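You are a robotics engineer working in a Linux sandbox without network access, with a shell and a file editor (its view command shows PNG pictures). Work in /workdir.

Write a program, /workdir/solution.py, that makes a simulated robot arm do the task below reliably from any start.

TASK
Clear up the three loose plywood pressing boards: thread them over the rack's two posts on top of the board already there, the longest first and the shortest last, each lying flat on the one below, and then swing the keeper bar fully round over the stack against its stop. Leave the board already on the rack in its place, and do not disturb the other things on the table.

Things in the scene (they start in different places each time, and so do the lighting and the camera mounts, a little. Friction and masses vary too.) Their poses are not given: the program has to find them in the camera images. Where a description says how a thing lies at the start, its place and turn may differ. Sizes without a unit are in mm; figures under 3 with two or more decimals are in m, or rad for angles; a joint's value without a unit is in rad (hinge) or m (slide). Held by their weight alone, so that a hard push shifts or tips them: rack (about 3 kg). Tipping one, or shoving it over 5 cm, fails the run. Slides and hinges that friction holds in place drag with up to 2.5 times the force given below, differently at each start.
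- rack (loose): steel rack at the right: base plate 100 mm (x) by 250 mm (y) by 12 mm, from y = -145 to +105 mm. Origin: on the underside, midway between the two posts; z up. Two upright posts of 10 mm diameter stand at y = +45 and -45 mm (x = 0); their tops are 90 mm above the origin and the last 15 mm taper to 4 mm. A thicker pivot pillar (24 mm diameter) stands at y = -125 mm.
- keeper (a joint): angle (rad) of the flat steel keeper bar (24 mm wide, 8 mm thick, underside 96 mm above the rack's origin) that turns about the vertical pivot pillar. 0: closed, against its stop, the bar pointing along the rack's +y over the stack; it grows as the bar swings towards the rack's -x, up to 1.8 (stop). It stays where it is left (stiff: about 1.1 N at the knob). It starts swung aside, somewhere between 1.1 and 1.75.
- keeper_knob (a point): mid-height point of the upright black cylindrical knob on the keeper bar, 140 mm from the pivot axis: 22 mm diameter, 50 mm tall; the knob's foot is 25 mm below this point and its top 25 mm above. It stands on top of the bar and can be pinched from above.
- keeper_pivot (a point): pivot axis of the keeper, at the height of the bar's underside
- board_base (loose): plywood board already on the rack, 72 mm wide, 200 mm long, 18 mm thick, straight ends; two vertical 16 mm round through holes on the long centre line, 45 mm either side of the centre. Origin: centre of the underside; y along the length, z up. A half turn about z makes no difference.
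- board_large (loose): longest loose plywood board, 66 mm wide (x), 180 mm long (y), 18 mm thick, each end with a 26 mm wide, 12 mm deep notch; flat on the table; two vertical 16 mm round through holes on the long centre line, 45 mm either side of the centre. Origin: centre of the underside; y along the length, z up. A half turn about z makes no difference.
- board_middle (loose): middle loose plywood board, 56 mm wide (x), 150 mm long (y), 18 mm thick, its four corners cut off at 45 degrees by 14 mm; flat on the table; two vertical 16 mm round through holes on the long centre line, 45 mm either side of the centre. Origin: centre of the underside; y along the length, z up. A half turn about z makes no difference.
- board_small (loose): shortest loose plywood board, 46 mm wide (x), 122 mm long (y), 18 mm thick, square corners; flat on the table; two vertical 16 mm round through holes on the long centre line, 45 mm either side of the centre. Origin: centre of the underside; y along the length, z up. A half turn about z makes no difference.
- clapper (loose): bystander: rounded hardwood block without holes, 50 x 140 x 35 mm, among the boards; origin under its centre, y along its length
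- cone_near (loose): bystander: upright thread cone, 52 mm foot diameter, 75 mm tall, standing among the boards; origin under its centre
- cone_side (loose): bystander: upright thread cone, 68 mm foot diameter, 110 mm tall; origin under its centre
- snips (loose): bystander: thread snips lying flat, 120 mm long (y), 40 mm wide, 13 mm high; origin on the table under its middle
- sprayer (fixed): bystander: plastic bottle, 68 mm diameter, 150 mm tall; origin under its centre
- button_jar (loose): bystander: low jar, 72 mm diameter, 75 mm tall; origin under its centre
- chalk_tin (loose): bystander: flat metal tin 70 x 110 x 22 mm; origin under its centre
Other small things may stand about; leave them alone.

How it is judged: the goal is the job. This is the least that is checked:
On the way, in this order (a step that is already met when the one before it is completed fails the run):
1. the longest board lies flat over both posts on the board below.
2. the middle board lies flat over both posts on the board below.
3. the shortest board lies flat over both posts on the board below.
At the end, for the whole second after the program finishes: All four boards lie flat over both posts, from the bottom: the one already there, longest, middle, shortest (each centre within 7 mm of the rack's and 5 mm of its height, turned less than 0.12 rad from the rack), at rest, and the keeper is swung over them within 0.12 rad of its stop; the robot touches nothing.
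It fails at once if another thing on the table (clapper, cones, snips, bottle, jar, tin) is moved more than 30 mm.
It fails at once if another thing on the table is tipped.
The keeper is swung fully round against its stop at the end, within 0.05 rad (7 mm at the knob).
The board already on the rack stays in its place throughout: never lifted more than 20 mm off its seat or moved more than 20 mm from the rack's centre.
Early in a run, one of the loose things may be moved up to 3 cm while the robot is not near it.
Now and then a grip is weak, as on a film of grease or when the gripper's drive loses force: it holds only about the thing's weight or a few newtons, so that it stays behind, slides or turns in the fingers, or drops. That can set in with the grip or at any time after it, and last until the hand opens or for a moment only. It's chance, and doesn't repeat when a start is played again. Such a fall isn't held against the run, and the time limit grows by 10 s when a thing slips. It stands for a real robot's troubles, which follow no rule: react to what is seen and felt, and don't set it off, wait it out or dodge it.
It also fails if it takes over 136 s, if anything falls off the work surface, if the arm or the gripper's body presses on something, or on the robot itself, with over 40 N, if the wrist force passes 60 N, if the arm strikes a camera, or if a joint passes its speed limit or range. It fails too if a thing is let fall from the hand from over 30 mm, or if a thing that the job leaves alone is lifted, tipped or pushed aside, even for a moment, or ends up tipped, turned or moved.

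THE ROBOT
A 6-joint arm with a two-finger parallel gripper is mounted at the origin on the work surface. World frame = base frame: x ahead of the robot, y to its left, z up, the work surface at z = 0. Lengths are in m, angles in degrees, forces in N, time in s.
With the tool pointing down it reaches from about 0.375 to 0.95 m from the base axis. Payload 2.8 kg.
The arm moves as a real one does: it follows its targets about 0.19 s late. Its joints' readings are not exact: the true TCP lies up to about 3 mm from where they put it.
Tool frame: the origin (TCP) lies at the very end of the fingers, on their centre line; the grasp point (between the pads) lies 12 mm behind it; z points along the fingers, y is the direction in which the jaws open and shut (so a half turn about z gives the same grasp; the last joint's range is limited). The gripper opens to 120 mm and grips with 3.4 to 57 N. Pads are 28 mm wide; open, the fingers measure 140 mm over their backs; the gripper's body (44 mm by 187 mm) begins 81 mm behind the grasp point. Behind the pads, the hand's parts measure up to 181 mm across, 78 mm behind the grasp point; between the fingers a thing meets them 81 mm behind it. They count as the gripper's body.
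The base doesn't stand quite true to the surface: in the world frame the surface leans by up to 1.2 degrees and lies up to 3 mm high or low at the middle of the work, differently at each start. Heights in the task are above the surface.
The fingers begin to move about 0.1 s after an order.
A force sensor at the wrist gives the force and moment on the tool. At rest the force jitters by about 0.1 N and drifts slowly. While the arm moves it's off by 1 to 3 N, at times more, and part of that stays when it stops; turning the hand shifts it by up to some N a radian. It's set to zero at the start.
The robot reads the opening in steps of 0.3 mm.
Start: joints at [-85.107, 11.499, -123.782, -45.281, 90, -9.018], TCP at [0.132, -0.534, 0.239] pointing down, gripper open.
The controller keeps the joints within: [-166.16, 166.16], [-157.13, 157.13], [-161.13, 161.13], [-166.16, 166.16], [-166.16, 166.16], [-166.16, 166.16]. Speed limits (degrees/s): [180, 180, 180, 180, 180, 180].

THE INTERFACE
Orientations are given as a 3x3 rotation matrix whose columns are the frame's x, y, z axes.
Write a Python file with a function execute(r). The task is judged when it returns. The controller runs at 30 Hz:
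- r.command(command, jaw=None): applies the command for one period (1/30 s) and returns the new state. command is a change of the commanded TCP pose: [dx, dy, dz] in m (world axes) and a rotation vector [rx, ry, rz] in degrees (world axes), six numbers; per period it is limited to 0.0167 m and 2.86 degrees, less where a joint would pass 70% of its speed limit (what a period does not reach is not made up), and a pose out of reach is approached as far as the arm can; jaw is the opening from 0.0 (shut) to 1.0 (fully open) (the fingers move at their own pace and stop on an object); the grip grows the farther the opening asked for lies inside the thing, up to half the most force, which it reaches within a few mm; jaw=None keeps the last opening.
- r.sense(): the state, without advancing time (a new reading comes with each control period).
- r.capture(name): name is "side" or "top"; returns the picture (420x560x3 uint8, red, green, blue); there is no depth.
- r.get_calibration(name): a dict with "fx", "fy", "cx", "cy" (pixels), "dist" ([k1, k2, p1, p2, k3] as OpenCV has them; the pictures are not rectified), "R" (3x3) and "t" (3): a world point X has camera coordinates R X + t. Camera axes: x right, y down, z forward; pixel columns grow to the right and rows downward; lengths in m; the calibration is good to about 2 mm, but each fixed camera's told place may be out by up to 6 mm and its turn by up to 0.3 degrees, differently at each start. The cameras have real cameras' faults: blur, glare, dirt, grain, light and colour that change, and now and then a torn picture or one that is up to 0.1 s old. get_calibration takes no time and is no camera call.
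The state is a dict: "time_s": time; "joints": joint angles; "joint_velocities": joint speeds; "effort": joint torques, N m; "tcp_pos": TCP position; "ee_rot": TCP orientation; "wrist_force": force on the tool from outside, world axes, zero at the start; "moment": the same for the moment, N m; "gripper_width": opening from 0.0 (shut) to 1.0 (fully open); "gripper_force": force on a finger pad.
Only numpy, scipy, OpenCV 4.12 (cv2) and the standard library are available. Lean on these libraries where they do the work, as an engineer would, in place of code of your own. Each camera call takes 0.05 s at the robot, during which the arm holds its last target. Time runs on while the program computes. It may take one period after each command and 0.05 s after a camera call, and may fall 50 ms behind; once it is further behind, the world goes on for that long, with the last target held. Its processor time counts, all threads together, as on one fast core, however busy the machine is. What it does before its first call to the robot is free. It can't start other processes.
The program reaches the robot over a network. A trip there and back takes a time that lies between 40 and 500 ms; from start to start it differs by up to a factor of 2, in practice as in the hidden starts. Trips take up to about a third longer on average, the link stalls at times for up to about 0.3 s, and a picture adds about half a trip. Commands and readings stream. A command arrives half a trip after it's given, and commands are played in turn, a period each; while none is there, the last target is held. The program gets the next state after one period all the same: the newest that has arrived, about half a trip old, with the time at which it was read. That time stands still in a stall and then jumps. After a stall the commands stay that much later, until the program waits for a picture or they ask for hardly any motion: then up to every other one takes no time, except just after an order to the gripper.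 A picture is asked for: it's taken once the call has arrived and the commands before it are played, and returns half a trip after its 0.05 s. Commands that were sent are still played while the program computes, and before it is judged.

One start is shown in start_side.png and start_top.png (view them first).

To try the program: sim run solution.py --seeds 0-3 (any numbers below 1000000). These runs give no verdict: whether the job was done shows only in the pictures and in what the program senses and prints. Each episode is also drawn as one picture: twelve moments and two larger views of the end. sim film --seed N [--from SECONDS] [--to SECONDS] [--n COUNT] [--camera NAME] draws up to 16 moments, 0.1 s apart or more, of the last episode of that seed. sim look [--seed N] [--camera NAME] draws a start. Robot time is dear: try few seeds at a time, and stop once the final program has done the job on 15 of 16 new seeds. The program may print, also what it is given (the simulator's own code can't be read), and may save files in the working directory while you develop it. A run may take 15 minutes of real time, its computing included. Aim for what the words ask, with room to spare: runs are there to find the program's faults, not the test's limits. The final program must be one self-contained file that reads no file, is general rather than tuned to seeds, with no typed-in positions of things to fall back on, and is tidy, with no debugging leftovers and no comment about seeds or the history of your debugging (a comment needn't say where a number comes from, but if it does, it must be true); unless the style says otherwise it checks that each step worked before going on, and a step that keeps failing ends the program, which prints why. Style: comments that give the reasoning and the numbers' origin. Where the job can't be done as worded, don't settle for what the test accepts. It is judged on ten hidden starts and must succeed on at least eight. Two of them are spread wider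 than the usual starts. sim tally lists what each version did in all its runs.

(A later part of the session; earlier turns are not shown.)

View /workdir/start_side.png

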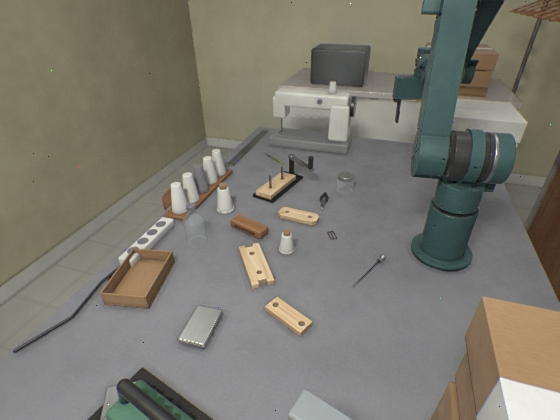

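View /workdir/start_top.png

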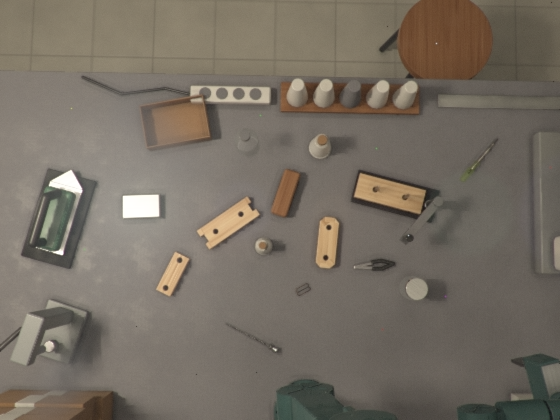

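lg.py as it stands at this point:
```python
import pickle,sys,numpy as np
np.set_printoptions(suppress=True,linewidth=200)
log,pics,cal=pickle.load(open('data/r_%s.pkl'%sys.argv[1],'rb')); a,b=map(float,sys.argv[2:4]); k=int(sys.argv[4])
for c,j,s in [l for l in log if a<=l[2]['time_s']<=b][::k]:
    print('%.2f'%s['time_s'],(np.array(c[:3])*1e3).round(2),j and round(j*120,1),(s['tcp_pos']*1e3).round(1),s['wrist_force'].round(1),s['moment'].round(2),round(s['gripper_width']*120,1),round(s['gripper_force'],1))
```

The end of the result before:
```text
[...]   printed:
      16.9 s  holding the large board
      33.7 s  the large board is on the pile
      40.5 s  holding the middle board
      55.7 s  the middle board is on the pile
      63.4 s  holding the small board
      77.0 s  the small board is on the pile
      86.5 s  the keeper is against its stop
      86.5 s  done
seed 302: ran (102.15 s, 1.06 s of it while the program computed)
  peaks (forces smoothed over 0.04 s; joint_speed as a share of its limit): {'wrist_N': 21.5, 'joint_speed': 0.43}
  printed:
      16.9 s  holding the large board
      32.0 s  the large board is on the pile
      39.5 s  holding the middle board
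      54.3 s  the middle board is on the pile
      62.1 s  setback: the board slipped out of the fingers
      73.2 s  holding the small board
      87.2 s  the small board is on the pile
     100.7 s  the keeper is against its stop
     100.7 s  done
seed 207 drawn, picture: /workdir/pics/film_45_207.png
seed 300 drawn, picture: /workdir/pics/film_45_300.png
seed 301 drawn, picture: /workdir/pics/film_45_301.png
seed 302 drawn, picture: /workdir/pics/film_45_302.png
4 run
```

```bash
cd /workdir && sim run solution.py --seeds 303-310 | tee final3.txt | grep -v "holding the\|on the pile"; sim tally | tail -2
```

```text
seed 303: ran (96.56 s, 1.07 s of it while the program computed)
  peaks (forces smoothed over 0.04 s; joint_speed as a share of its limit): {'wrist_N': 21.65, 'joint_speed': 0.52}
  printed:
      95.0 s  the keeper is against its stop
      95.0 s  done
seed 304: ran (93.22 s, 1.37 s of it while the program computed)
  peaks (forces smoothed over 0.04 s; joint_speed as a share of its limit): {'wrist_N': 20.55, 'joint_speed': 0.5}
  printed:
      91.7 s  the keeper is against its stop
      91.7 s  done
seed 305: ran (95.26 s, 0.93 s of it while the program computed)
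  peaks (forces smoothed over 0.04 s; joint_speed as a share of its limit): {'wrist_N': 18.96, 'joint_speed': 0.52}
  printed:
      93.7 s  the keeper is against its stop
      93.7 s  done
seed 306: ran (100.53 s, 1.28 s of it while the program computed)
  peaks (forces smoothed over 0.04 s; joint_speed as a share of its limit): {'wrist_N': 15.98, 'joint_speed': 0.62}
  printed:
       9.2 s  setback: the large board has been moved
      99.0 s  the keeper is against its stop
      99.0 s  done
seed 307: ran (87.08 s, 1.36 s of it while the program computed)
  peaks (forces smoothed over 0.04 s; joint_speed as a share of its limit): {'wrist_N': 21.67, 'joint_speed': 0.56}
  printed:
      85.6 s  the keeper is against its stop
      85.6 s  done
seed 308: ran (93.3 s, 1.33 s of it while the program computed)
  peaks (forces smoothed over 0.04 s; joint_speed as a share of its limit): {'wrist_N': 23.87, 'joint_speed': 0.52}
  printed:
      91.8 s  the keeper is against its stop
      91.8 s  done
seed 309: ran (102.17 s, 1.3 s of it while the program computed)
  peaks (forces smoothed over 0.04 s; joint_speed as a share of its limit): {'wrist_N': 21.94, 'joint_speed': 0.42}
  printed:
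     100.7 s  the keeper is against its stop
     100.7 s  done
seed 310: ran (99.8 s, 1.43 s of it while the program computed)
  peaks (forces smoothed over 0.04 s; joint_speed as a share of its limit): {'wrist_N': 20.75, 'joint_speed': 0.41}
  printed:
      98.3 s  the keeper is against its stop
      98.3 s  done
seed 303 drawn, picture: /workdir/pics/film_53_303.png
seed 304 drawn, picture: /workdir/pics/film_53_304.png
seed 305 drawn, picture: /workdir/pics/film_53_305.png
seed 306 drawn, picture: /workdir/pics/film_53_306.png
seed 307 drawn, picture: /workdir/pics/film_53_307.png
seed 308 drawn, picture: /workdir/pics/film_53_308.png
seed 309 drawn, picture: /workdir/pics/film_53_309.png
seed 310 drawn, picture: /workdir/pics/film_53_310.png
8 run
version 15, solution.py: 8 runs, on seeds 200-207; peak wrist force 40 N, highest fall 0 mm, largest shift of a thing to be left alone 0 mm
version 16, solution.py as it stands: 12 runs, on seeds 207,300-310; peak wrist force 25 N, highest fall 0 mm, largest shift of a thing to be left alone 0 mm
```

```bash
cd /workdir && sim run solution.py --seeds 311-315 | tee final4.txt | grep -v "holding the\|on the pile"; sim tally | tail -1; md5sum solution.py; python3 - <<'EOF'
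import cv2,numpy as np,glob
T=[]
for s in range(300,316):
    i=cv2.imread(sorted(glob.glob(f'pics/film_*_{s}.png'))[-1])[675:]
    a=i[70:330,100:520]; b=i[100:360,740:1060]
    e=np.hstack([a,b]).copy(); cv2.putText(e,str(s),(5,250),0,0.9,(0,255,255),2); T.append(e)
for n,L in(('s.png',T[:8]),('t.png',T[8:])):
    cv2.imwrite(n,cv2.resize(np.vstack([np.hstack(L[i:i+2]) for i in range(0,8,2)]),None,fx=1.3,fy=1.3,interpolation=cv2.INTER_CUBIC))
EOF
```

```text
seed 311: ran (105.67 s, 1.42 s of it while the program computed)
  peaks (forces smoothed over 0.04 s; joint_speed as a share of its limit): {'wrist_N': 20.82, 'joint_speed': 0.52}
  printed:
      65.3 s  setback: the board slipped out of the fingers
     104.1 s  the keeper is against its stop
     104.1 s  done
seed 312: ran (86.85 s, 1.18 s of it while the program computed)
  peaks (forces smoothed over 0.04 s; joint_speed as a share of its limit): {'wrist_N': 22.57, 'joint_speed': 0.48}
  printed:
      85.3 s  the keeper is against its stop
      85.3 s  done
seed 313: ran (111.1 s, 1.35 s of it while the program computed)
  peaks (forces smoothed over 0.04 s; joint_speed as a share of its limit): {'wrist_N': 25.21, 'joint_speed': 0.54}
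  printed:
      69.6 s  setback: the board slipped out of the fingers
     109.3 s  the keeper is against its stop
     109.3 s  done
seed 314: ran (105.42 s, 1.09 s of it while the program computed)
  peaks (forces smoothed over 0.04 s; joint_speed as a share of its limit): {'wrist_N': 25.54, 'joint_speed': 0.48}
  printed:
     103.9 s  the keeper is against its stop
     103.9 s  done
seed 315: ran (91.48 s, 1.23 s of it while the program computed)
  peaks (forces smoothed over 0.04 s; joint_speed as a share of its limit): {'wrist_N': 22.29, 'joint_speed': 0.41}
  printed:
      90.0 s  the keeper is against its stop
      90.0 s  done
seed 311 drawn, picture: /workdir/pics/film_58_311.png
seed 312 drawn, picture: /workdir/pics/film_58_312.png
seed 313 drawn, picture: /workdir/pics/film_58_313.png
seed 314 drawn, picture: /workdir/pics/film_58_314.png
seed 315 drawn, picture: /workdir/pics/film_58_315.png
5 run
version 16, solution.py as it stands: 17 runs, on seeds 207,300-315; peak wrist force 26 N, highest fall 0 mm, largest shift of a thing to be left alone 0 mm
3534268fe638ad07cd2ffd0b536317cb  solution.py
```

View /workdir/s.png

View /workdir/t.png

```bash
cd /workdir && grep -B3 -A2 "slipped" final2.txt final4.txt; grep -c "has been moved" final2.txt final3.txt final4.txt; grep -n "open(\|import \|print(" solution.py; sim tally | head -3
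```

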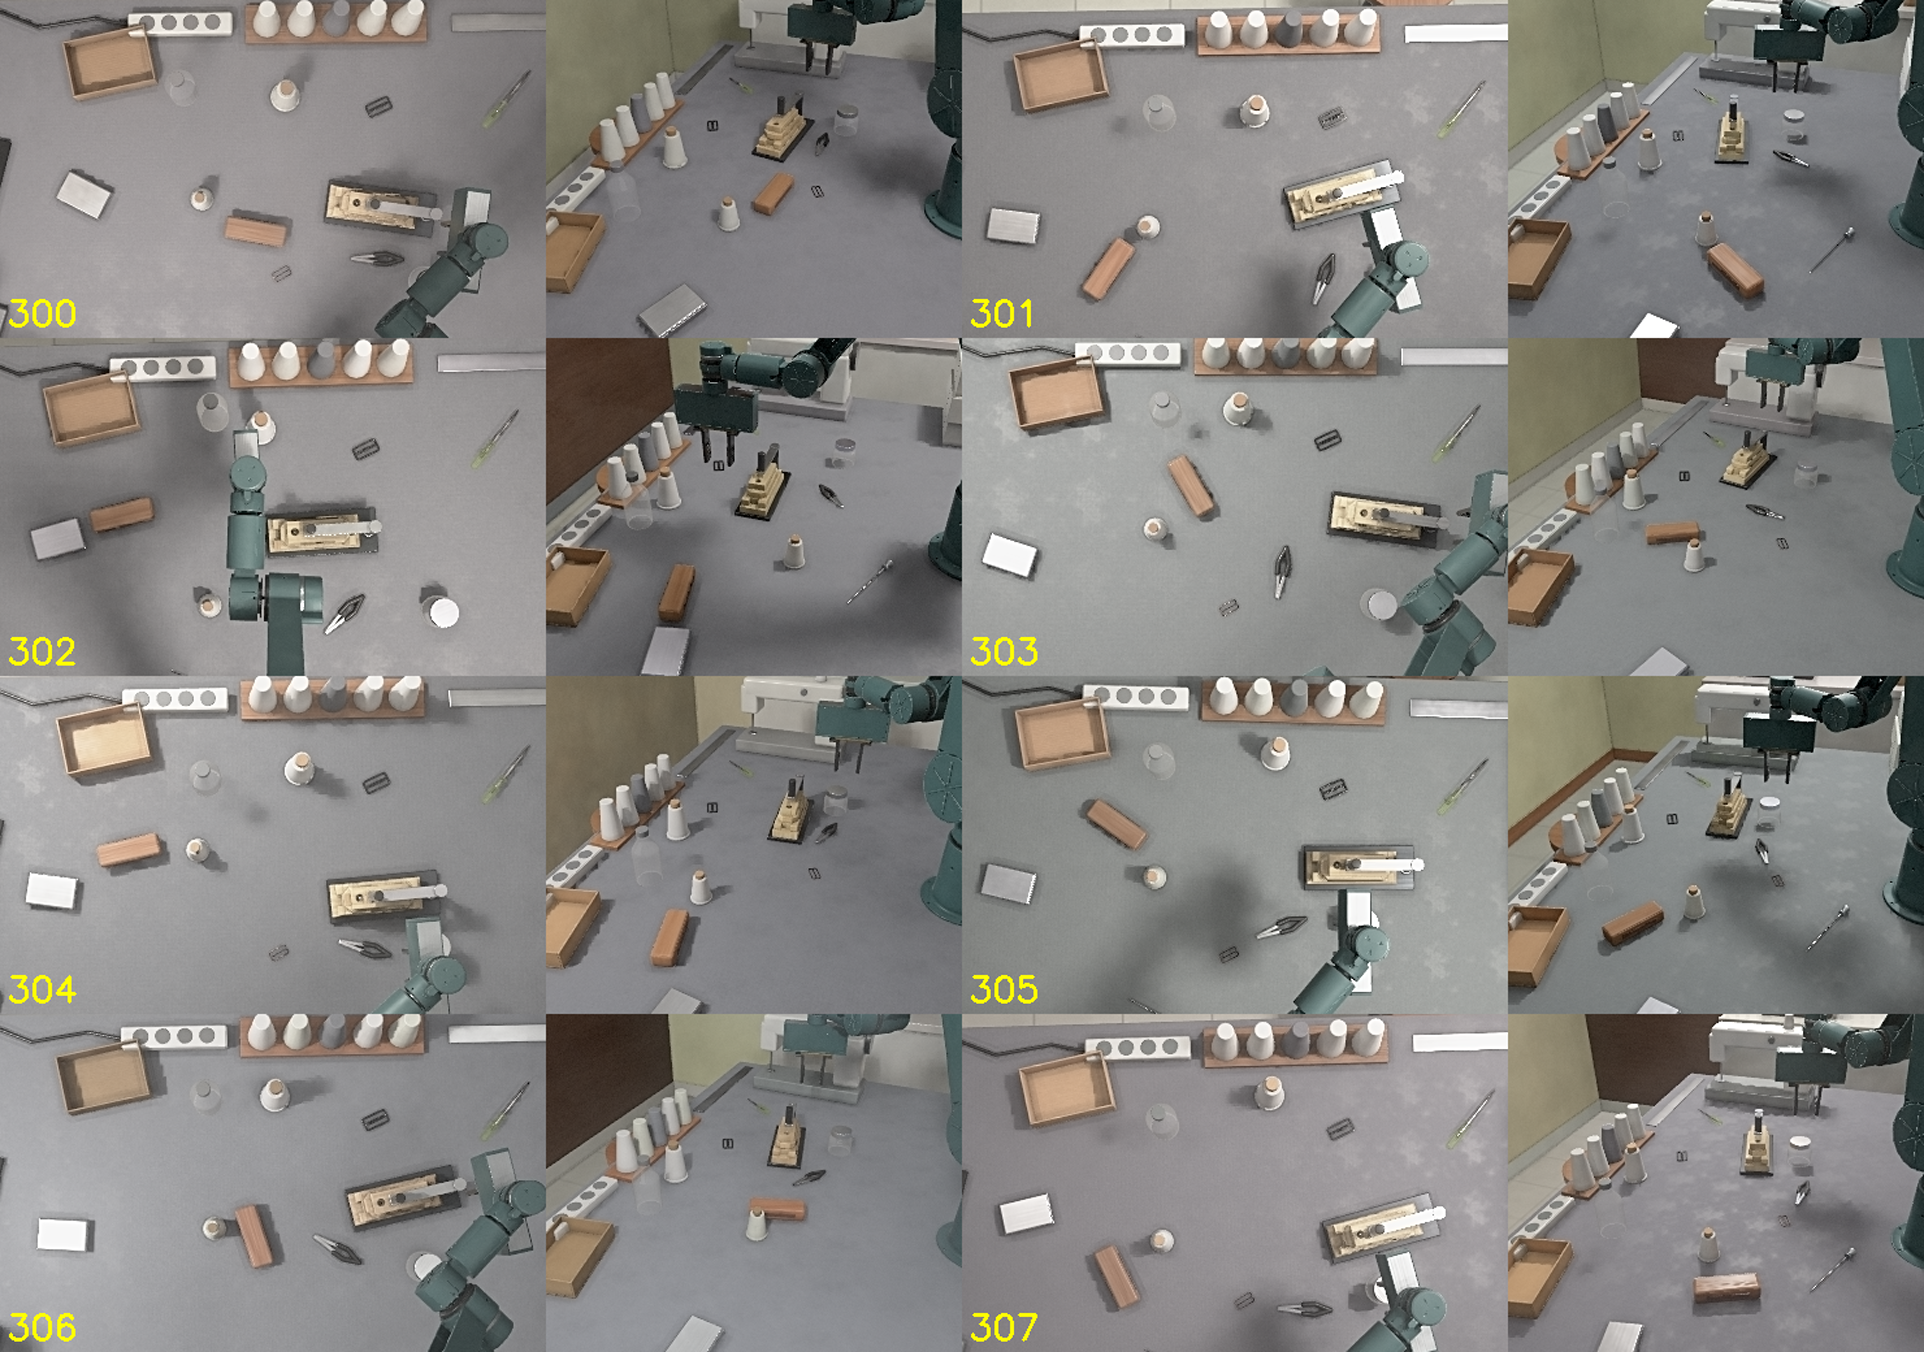

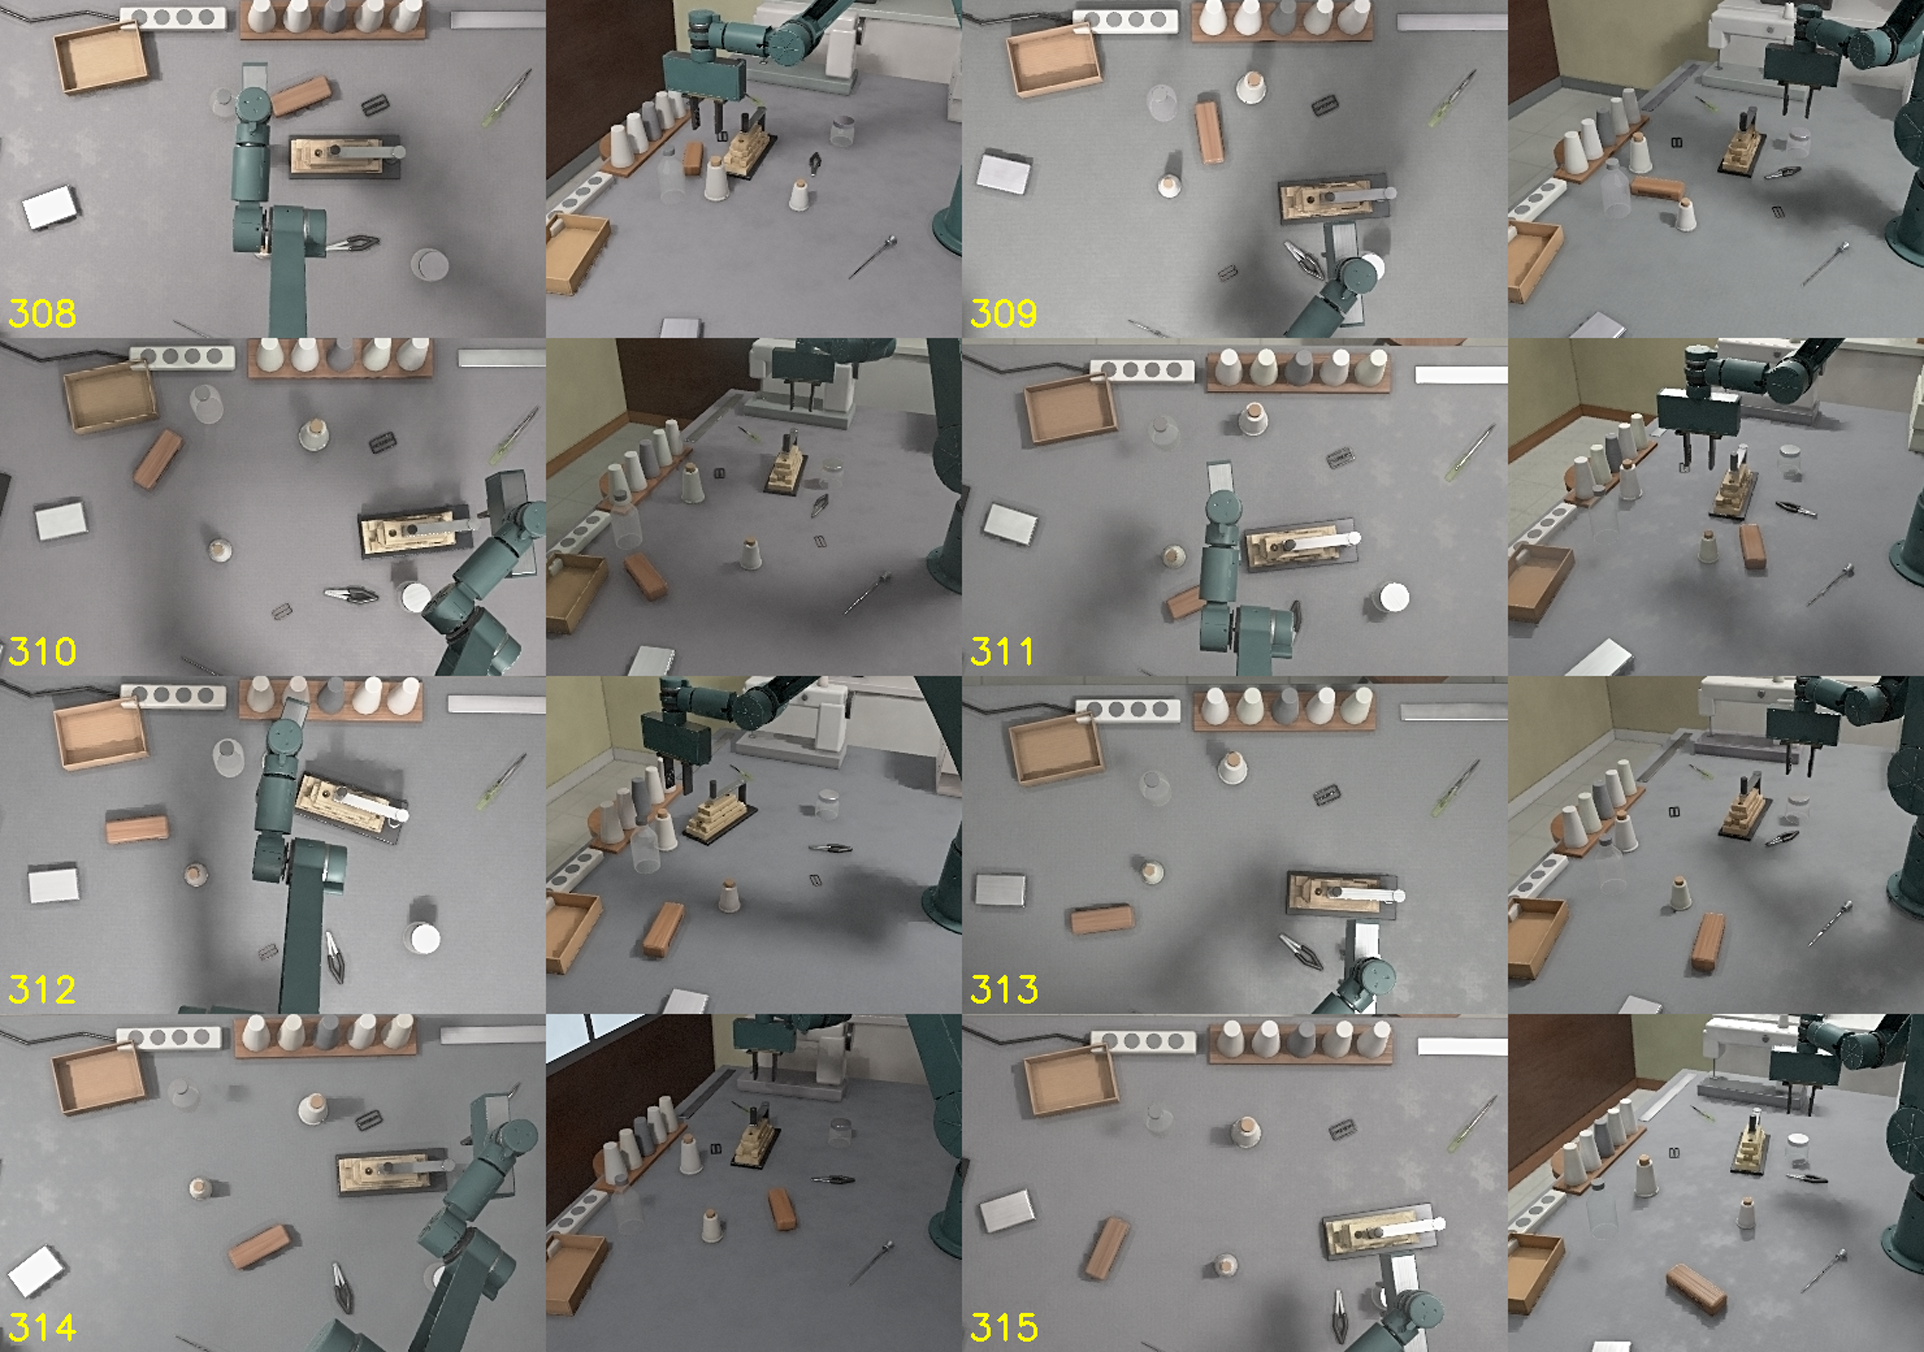

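```text
final2.txt-      32.0 s  the large board is on the pile
final2.txt-      39.5 s  holding the middle board
final2.txt-      54.3 s  the middle board is on the pile
final2.txt:      62.1 s  setback: the board slipped out of the fingers
final2.txt-      73.2 s  holding the small board
final2.txt-      87.2 s  the small board is on the pile
--
final4.txt-      32.9 s  the large board is on the pile
final4.txt-      40.9 s  holding the middle board
final4.txt-      57.1 s  the middle board is on the pile
final4.txt:      65.3 s  setback: the board slipped out of the fingers
final4.txt-      76.9 s  holding the small board
final4.txt-      92.6 s  the small board is on the pile
--
final4.txt-      36.1 s  the large board is on the pile
final4.txt-      44.3 s  holding the middle board
final4.txt-      61.4 s  the middle board is on the pile
final4.txt:      69.6 s  setback: the board slipped out of the fingers
final4.txt-      81.4 s  holding the small board
final4.txt-      98.0 s  the small board is on the pile
final2.txt:1
final3.txt:1
final4.txt:0
10:import itertools
12:import cv2
13:import numpy as np
14:from scipy.optimize import least_squares
15:from scipy.spatial.transform import Rotation
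1097:        print(f"{self.arm.state['time_s']:6.1f} s  {text}")
versions 1-4: 8 runs
version 5, dev.py: 4 runs, on seeds 11,14,18,21; peak wrist force 20 N, highest fall 0 mm, largest shift of a thing to be left alone 0 mm
version 6, dev.py: 8 runs, on seeds 100-107; peak wrist force 23 N, highest fall 0 mm, largest shift of a thing to be left alone 0 mm
```

```bash
cd /workdir && grep -B3 "slipped out" all.txt | grep -E "grip|slipped|INJECT" | head -30; sim film --seed 311 --from 63.2 --to 66.2 --n 12 --camera side; python3 - <<'EOF'
import pickle,numpy as np,glob,os
# grip force at the moment the hand has risen 1 mm, for each recorded pick
for f in sorted(glob.glob('data/r_*.pkl'),key=os.path.getmtime)[-8:]:
    log,_,_=pickle.load(open(f,'rb'))
    g=np.array([l[2]['gripper_force'] for l in log]);z=np.array([l[2]['tcp_pos'][2] for l in log]);w=np.array([l[2]['gripper_width']*120 for l in log]);t=np.array([l[2]['time_s'] for l in log])
    out=[]
    for k in np.flatnonzero((g[1:]>2)&(g[:-1]<=2)&(z[1:]<.04))+1:
        j=k+np.argmax(z[k:]>z[k]+.001); out.append('w%.0f %.0fN +%.2fs'%(w[j],g[j],t[j]-t[k]))
    print(f[7:13],out)
EOF
```

```text
    INJECT 22.4833 [ 0.60933733 -0.11294187  0.1774393 ]
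      23.4 s  setback: the board slipped out of the fingers
    INJECT 19.025 [0.67948694 0.03887282 0.17946445]
      19.9 s  setback: the board slipped out of the fingers
    grip 45.761 28.56 [-0.205 -0.16  -0.219]
      56.1 s  setback: the board slipped out of the fingers
    grip 45.761 28.481 [0.096 0.495 0.001]
      65.9 s  setback: the board slipped out of the fingers
    INJECT 40.325 [ 0.55925812 -0.30957983  0.1783226 ]
      41.1 s  setback: the board slipped out of the fingers
    INJECT 21.5833 [0.49247906 0.06513932 0.18434654]
      22.1 s  setback: the board slipped out of the fingers
    INJECT 22.8583 [ 0.49536238 -0.09474169  0.17540934]
      23.8 s  setback: the board slipped out of the fingers
    grip 55.835 28.502 [-0.076  0.267  1.326]
      39.7 s  setback: the board slipped out of the fingers
picture: /workdir/pics/part_3_311.png
b5f5cf ['w90 0N +0.85s', 'w66 28N +0.63s', 'w74 0N +1.02s', 'w56 28N +0.58s', 'w68 0N +0.90s', 'w46 28N +0.63s']
f96256 ['w90 0N +0.81s', 'w66 28N +0.61s', 'w66 28N +0.62s', 'w76 0N +0.92s', 'w56 28N +0.57s', 'w68 0N +0.90s', 'w46 28N +0.56s']
e815c4 ['w89 0N +0.85s', 'w66 28N +0.71s', 'w75 0N +1.07s', 'w56 28N +0.76s', 'w73 0N +1.03s', 'w56 28N +0.69s', 'w70 0N +0.86s', 'w46 28N +0.68s']
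27f80c ['w89 0N +0.96s', 'w66 28N +0.70s', 'w80 0N +0.87s', 'w56 28N +0.73s', 'w64 0N +0.97s', 'w46 28N +0.71s']
7031ef ['w81 0N +1.01s', 'w66 28N +0.79s', 'w80 0N +0.90s', 'w56 28N +0.77s', 'w69 0N +1.07s', 'w46 28N +0.78s']
38464b ['w90 0N +0.97s', 'w66 28N +0.78s', 'w79 0N +1.08s', 'w56 28N +0.76s', 'w65 0N +1.11s', 'w46 28N +0.83s']
0c8769 ['w90 0N +0.92s', 'w66 28N +0.75s', 'w80 0N +0.96s', 'w56 28N +0.77s', 'w52 0N +1.29s', 'w46 28N +0.22s']
7e633d ['w83 0N +0.90s', 'w66 28N +0.56s', 'w70 0N +1.03s', 'w56 28N +0.53s', 'w67 0N +0.93s', 'w46 5N +0.62s']
```

```bash
cd /workdir && python3 lg.py 7e633d 65.3 67.2 2
```

View /workdir/pics/part_3_311.png

```text
65.33 [0. 0. 0.] 48.0 [547.9 125.1   2.3] [-0.2  0.  -0.4] [ 0.03 -0.06 -0.  ] 69.9 0.0
65.39 [0. 0. 0.] 44.0 [547.6 125.    2.7] [-0.5  0.  -0.2] [ 0.01  0.01 -0.  ] 69.1 0.0
65.47 [0. 0. 0.] 40.0 [548.  125.1   3.8] [ 0.1 -0.2 -0.1] [ 0.   -0.01  0.  ] 65.6 0.0
65.53 [0. 0. 0.] 40.0 [548.3 125.2   4.6] [ 0.4  0.3 -0.2] [ 0.01 -0.01 -0.  ] 61.9 0.0
65.59 [0. 0. 0.] 40.0 [548.5 125.2   5.1] [-0.3  0.3 -0. ] [ 0.01 -0.   -0.01] 58.4 0.0
65.67 [0. 0. 0.] 40.0 [548.6 125.2   5.6] [-0.2  0.   0.2] [ 0.01 -0.    0.01] 54.1 0.0
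65.73 [0. 0. 0.] 40.0 [548.6 125.2   5.8] [-0.1 -0.1  0.1] [ 0.01 -0.   -0.  ] 50.1 0.0
65.79 [0. 0. 0.] 40.0 [548.7 125.2   6. ] [-0.1  0.1 -0.1] [0.05 0.01 0.  ] 46.3 0.1
65.84 [0.   0.   0.07] 40.0 [548.6 125.2   6. ] [-0.3  0.3 -0.4] [ 0.02 -0.02  0.  ] 45.8 28.5
65.92 [0.   0.   0.42] 40.0 [548.6 125.2   6. ] [-0.4  0.1 -0.5] [ 0.01 -0.    0.  ] 45.8 28.5
65.97 [0.   0.   1.06] 40.0 [548.6 125.2   6. ] [-0.1  0.1 -0.7] [ 0.01 -0.   -0.  ] 45.8 28.5
66.06 [0.   0.   2.04] 40.0 [548.6 125.2   6.1] [-0.3 -0.  -0.7] [ 0.   -0.   -0.01] 45.8 28.5
66.13 [0.   0.   3.37] 40.0 [548.6 125.2   6.1] [ 0.2  0.1 -0.6] [ 0.02 -0.02  0.  ] 45.8 28.5
66.20 [0.   0.   4.82] 40.0 [548.1 125.1   6. ] [0.  0.1 0.4] [ 0.01 -0.11  0.  ] 45.8 28.5
66.26 [0.   0.   5.98] 40.0 [547.9 125.1   6. ] [0.1 0.1 0.1] [ 0.03 -0.04 -0.  ] 45.8 28.5
66.33 [0. 0. 7.] 40.0 [547.6 125.1   6.1] [-0.3 -0.2 -0.4] [ 0.02 -0.02 -0.  ] 46.0 5.6
66.39 [0.   0.   8.02] 40.0 [547.1 125.    6.5] [ 0.2  0.5 -0.8] [ 0.02 -0.01  0.01] 46.0 5.1
66.46 [0.   0.   9.04] 40.0 [546.9 125.    8.3] [ 0.1 -0.2 -1.2] [ 0.   -0.02  0.01] 46.0 5.0
66.53 [ 0.    0.   10.06] 40.0 [546.6 125.   12.4] [-1.2  0.4 -2.7] [ 0.   -0.    0.01] 45.8 28.5
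66.58 [ 0.    0.   10.75] 40.0 [546.5 125.   16.8] [-0.2  0.1 -2.2] [ 0.01 -0.01  0.  ] 45.8 28.5
66.64 [ 0.    0.   10.01] 40.0 [546.6 125.   23.8] [ 0.5 -0.  -0.9] [ 0.01 -0.01  0.  ] 45.8 28.5
66.72 [0.   0.   7.91] 40.0 [546.8 125.   35.3] [ 0.9 -0.3 -2. ] [ 0.01 -0.   -0.01] 45.8 28.5
66.79 [0.   0.   5.03] 40.0 [546.8 125.   49.6] [ 0.8  2.7 -3.2] [ 0.01 -0.01  0.  ] 45.8 28.5
66.86 [0.   0.   2.25] 40.0 [546.9 125.   64.4] [ 1.9  0.4 -1.5] [ 0.01 -0.01 -0.  ] 45.8 28.5
66.93 [0.  0.  0.4] 40.0 [546.9 125.   83.6] [ 0.6  2.1 -1.1] [ 0.01 -0.01  0.  ] 45.8 28.5
67.05 [ 0.24 -0.84  0.04] 40.0 [545.2 124.9 116.7] [-2.5 -2.   0.2] [ 0.01 -0.04  0.  ] 45.8 28.5
67.12 [ 0.74 -2.63  0.14] 40.0 [543.  124.8 136.8] [-2.8 -1.  -0.2] [ 0.01  0.04 -0.  ] 45.8 28.5
67.16 [ 1.31 -4.97  0.26] 40.0 [543.2 124.8 145.6] [-0.5 -0.8  0.2] [0.01 0.01 0.  ] 45.8 28.5
```

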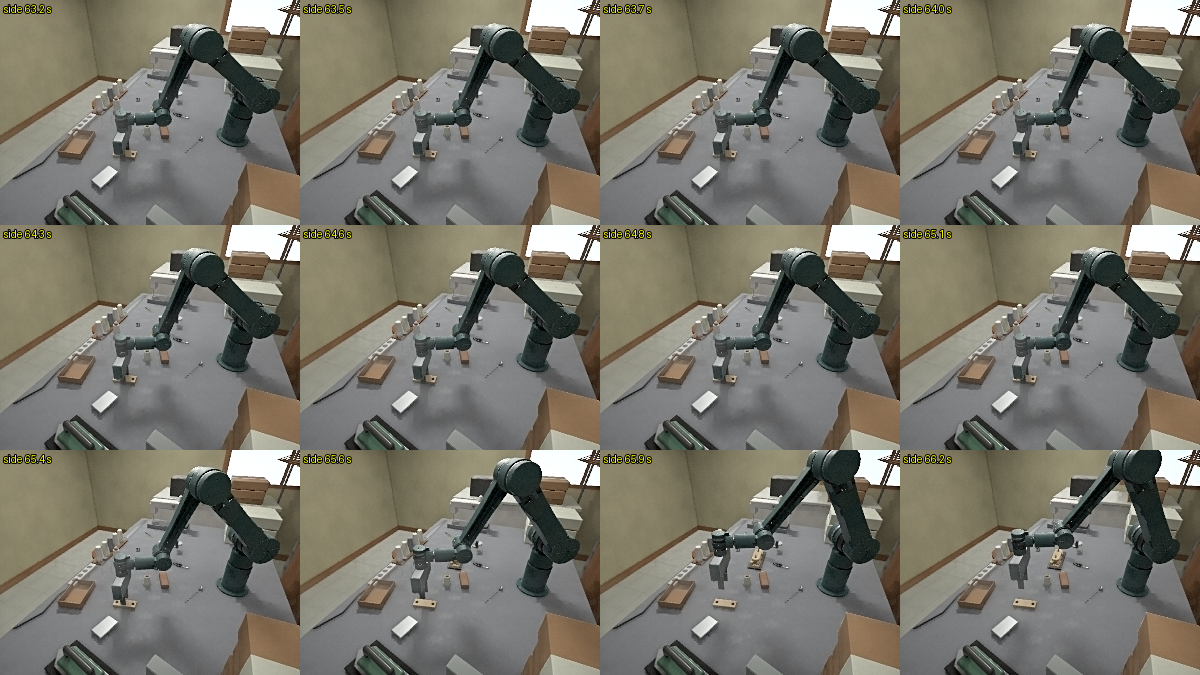

